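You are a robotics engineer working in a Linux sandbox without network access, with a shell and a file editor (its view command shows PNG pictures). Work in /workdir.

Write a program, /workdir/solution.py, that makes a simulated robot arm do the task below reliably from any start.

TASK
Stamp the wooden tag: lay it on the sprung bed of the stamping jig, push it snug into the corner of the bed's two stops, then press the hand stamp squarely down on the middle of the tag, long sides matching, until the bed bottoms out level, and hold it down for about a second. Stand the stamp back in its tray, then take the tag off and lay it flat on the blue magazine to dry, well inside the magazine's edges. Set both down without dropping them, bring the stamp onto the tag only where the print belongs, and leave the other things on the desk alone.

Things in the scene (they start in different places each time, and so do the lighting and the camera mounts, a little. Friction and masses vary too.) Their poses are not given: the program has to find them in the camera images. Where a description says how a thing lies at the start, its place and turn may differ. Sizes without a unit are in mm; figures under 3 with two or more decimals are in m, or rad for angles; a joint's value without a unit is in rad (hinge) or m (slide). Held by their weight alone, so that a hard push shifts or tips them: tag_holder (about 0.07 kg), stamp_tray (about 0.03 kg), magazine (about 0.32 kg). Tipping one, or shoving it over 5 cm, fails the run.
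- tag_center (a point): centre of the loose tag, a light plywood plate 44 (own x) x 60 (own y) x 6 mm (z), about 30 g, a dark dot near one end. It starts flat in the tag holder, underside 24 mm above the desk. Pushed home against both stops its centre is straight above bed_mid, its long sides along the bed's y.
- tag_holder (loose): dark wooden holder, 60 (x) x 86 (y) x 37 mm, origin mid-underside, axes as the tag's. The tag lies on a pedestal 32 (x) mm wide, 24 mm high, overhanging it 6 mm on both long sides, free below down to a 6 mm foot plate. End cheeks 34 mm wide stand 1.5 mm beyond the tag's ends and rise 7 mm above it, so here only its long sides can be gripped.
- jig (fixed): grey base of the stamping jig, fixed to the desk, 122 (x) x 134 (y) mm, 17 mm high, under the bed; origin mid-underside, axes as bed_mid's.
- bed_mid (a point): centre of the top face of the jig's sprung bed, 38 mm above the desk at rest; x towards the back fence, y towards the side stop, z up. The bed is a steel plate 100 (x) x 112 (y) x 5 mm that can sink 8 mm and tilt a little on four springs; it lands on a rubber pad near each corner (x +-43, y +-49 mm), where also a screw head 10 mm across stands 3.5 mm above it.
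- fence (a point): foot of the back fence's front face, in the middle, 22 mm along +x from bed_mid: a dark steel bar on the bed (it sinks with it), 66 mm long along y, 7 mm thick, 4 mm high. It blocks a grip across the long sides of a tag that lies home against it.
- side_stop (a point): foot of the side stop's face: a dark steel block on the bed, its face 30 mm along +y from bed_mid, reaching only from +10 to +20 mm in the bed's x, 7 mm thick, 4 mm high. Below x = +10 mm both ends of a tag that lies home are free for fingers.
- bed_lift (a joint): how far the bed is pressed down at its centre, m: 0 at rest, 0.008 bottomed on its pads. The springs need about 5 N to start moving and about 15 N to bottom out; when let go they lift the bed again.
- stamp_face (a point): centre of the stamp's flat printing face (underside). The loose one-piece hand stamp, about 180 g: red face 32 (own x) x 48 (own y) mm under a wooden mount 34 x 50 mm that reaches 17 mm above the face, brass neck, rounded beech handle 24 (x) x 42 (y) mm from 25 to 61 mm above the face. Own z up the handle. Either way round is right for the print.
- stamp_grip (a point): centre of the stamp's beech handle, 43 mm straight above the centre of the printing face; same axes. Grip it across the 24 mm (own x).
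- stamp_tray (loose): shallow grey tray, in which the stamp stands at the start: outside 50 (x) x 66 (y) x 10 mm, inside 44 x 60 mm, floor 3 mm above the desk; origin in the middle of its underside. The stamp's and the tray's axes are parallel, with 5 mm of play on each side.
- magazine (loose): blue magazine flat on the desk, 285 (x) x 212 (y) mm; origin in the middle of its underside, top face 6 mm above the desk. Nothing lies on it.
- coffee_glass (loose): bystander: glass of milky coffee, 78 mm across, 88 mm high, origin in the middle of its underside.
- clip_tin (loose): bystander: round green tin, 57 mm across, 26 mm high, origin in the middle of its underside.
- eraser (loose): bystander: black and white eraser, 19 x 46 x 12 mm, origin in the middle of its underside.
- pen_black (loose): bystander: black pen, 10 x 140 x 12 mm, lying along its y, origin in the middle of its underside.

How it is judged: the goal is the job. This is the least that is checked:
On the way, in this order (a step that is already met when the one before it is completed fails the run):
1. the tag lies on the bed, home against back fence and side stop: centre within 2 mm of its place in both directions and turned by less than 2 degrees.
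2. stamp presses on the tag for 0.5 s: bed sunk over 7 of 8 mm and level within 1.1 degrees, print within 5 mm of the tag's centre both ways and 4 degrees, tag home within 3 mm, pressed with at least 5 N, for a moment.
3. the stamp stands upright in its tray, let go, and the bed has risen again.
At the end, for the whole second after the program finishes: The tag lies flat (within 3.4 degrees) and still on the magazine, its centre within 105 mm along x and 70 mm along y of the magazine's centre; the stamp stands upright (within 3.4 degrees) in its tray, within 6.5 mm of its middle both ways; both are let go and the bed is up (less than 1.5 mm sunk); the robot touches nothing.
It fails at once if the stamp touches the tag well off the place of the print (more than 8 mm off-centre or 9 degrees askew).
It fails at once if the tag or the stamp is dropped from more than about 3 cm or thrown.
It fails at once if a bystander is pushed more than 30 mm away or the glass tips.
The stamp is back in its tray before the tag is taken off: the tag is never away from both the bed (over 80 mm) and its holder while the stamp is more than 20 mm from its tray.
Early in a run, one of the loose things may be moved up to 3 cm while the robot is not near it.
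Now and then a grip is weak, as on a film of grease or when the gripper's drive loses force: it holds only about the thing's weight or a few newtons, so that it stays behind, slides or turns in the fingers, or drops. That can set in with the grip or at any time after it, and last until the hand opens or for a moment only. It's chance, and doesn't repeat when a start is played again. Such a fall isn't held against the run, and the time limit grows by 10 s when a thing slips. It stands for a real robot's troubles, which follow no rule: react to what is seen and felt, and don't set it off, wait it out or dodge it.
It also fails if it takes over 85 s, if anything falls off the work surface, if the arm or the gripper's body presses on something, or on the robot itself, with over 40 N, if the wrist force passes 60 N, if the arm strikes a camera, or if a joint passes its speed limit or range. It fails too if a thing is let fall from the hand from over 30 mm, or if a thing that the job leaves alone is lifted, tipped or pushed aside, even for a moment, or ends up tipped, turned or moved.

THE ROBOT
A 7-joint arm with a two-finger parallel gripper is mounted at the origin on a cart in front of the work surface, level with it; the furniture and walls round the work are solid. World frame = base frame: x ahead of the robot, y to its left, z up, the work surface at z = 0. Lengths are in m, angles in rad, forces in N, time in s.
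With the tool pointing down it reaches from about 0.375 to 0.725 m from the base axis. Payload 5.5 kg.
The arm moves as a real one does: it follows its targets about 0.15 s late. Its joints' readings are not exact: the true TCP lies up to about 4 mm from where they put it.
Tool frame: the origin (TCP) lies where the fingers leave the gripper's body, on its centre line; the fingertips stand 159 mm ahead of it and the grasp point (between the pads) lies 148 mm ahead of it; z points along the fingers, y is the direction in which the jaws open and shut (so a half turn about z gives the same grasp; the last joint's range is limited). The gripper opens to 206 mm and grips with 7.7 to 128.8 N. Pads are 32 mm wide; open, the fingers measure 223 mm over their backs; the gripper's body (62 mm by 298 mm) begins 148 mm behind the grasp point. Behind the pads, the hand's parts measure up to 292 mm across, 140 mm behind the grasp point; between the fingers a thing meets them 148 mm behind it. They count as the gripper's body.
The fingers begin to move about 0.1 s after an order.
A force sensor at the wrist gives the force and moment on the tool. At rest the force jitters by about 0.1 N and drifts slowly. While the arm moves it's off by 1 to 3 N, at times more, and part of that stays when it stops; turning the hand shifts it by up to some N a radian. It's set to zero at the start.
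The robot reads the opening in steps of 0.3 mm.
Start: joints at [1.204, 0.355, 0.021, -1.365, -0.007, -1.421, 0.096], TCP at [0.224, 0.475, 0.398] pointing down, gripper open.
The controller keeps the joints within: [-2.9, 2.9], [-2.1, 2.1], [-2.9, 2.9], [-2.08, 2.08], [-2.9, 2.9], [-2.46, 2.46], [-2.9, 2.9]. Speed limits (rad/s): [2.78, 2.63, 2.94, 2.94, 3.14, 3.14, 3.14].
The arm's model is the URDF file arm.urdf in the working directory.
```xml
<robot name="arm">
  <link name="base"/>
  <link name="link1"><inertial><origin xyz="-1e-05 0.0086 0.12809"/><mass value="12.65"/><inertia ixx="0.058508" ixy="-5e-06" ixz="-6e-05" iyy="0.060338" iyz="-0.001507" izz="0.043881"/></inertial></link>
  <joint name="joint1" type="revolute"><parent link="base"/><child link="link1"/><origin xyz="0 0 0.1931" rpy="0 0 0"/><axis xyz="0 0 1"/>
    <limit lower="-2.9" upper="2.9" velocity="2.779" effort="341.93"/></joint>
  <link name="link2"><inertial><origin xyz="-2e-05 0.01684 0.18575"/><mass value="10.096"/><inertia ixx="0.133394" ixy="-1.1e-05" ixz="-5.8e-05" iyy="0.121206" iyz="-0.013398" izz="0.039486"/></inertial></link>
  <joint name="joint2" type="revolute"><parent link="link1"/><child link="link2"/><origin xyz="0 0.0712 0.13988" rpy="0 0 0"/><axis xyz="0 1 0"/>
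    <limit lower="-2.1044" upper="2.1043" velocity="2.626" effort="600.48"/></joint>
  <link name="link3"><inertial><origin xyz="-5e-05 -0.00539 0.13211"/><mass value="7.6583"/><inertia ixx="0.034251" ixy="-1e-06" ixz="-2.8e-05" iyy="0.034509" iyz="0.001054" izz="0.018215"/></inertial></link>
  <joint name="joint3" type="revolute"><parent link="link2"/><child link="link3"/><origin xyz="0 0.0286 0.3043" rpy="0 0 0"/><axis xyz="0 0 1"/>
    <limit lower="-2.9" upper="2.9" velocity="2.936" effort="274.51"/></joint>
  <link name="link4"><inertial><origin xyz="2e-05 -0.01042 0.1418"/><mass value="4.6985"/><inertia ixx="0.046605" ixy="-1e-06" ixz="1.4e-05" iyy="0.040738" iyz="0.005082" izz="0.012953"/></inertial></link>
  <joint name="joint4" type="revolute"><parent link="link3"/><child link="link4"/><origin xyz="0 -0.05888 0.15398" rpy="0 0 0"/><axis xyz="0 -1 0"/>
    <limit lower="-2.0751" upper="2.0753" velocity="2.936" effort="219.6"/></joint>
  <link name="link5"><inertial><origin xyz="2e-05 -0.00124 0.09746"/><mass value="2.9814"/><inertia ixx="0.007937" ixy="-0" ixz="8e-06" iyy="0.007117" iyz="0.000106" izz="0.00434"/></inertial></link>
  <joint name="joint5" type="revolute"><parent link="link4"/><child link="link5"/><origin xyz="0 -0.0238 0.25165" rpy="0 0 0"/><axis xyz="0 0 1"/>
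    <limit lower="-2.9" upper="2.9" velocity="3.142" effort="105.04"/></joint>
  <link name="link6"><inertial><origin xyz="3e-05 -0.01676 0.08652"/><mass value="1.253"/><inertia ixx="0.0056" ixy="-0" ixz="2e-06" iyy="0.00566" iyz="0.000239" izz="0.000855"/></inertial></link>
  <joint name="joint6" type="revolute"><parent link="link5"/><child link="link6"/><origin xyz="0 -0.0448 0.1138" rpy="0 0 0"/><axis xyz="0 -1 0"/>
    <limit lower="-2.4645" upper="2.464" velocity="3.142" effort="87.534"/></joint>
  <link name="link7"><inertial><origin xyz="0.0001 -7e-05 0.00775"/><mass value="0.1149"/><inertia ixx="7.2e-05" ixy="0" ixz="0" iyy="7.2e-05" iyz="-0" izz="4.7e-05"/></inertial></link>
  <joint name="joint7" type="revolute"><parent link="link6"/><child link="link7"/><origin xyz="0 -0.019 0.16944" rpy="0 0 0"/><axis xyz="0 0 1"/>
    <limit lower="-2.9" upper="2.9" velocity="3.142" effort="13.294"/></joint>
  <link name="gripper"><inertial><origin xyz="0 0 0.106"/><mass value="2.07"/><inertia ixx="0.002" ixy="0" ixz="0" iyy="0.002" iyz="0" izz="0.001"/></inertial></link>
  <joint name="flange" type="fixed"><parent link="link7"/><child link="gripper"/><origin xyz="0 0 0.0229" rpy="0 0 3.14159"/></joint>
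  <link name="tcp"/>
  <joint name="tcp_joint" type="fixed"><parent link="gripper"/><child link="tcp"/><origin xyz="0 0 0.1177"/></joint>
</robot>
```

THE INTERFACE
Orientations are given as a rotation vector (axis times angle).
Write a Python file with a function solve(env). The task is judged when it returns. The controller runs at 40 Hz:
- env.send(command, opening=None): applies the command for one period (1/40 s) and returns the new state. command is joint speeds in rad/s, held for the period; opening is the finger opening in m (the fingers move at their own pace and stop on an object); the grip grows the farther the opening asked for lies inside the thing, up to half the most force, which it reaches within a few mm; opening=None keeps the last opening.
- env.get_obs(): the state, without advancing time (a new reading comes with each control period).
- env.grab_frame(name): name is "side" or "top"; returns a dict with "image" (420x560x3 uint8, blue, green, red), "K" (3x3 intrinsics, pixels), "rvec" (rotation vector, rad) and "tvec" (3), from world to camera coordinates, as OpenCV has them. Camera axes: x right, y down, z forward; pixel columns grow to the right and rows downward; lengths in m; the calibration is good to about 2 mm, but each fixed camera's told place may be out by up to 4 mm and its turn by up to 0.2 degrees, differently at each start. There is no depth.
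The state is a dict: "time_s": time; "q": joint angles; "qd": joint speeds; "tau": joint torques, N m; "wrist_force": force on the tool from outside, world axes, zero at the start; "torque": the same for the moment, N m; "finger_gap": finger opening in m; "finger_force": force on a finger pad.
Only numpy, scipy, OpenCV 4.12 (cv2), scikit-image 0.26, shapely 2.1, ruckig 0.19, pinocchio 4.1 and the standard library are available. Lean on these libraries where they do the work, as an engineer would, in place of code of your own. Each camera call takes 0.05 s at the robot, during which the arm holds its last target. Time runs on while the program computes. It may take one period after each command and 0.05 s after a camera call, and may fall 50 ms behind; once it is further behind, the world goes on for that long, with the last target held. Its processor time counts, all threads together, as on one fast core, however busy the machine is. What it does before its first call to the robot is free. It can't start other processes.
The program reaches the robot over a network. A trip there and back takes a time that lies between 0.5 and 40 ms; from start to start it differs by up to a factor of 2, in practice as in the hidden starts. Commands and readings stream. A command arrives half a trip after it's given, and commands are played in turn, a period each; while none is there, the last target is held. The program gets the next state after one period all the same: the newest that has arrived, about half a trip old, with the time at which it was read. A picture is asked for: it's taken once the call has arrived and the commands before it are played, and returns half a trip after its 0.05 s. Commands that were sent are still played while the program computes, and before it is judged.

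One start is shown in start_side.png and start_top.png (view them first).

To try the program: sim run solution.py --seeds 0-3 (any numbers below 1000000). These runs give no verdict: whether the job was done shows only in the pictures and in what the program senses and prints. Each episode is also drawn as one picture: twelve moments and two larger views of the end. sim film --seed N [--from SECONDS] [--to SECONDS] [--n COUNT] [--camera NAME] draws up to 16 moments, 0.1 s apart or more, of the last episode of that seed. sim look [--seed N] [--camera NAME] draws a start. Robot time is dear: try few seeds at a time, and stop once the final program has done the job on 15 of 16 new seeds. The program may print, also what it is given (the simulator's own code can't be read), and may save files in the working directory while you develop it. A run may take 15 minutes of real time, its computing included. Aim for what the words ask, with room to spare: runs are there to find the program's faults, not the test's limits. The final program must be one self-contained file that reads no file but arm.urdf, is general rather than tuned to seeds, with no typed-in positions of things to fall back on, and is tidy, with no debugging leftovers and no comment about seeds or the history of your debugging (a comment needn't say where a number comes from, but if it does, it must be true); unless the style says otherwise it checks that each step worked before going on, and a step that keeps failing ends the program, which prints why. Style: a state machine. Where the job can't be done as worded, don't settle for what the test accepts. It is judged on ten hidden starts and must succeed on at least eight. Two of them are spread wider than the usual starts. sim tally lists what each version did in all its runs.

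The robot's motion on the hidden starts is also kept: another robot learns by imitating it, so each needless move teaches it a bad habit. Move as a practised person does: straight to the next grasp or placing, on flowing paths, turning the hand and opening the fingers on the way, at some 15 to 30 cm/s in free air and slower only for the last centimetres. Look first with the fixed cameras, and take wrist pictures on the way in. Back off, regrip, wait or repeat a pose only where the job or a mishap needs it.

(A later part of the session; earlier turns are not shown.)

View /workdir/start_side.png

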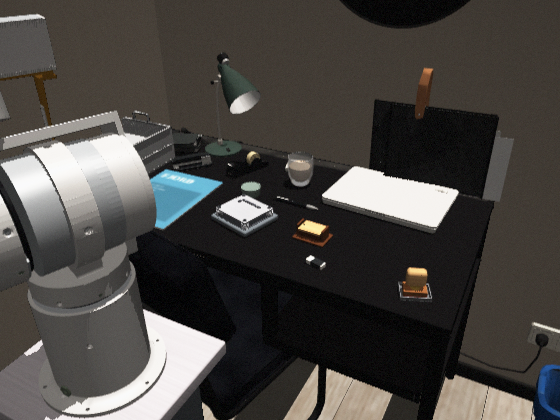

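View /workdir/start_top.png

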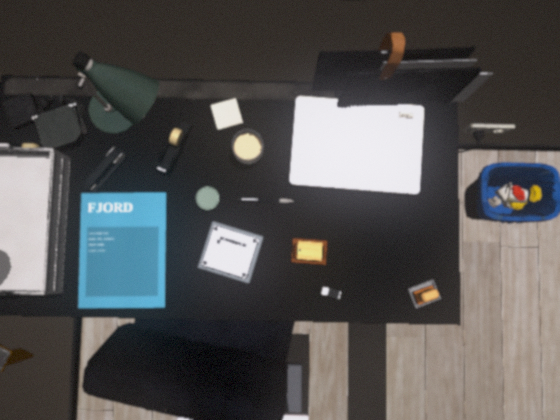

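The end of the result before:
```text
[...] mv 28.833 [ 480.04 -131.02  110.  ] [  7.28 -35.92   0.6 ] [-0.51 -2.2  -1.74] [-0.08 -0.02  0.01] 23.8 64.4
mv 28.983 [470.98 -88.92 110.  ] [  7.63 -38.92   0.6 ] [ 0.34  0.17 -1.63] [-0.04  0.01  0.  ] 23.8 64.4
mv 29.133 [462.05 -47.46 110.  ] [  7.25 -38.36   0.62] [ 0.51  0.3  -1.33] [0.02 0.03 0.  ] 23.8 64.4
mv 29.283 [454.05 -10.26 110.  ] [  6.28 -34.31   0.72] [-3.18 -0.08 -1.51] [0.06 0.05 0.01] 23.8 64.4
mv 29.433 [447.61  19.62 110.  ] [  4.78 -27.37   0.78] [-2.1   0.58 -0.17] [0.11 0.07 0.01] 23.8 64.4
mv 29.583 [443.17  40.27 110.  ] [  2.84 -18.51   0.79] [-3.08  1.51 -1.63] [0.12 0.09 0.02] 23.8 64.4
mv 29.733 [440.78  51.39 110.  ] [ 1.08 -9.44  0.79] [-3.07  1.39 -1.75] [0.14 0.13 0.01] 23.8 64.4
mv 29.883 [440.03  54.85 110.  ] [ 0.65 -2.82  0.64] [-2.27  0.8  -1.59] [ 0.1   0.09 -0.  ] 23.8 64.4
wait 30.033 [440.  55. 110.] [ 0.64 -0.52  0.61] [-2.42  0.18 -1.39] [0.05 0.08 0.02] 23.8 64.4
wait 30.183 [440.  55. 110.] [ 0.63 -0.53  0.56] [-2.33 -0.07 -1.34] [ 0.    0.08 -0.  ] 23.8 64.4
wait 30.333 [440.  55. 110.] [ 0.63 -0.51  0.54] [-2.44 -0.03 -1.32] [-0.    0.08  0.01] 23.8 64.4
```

View /workdir/pics/a.png

View /workdir/pics/b.png

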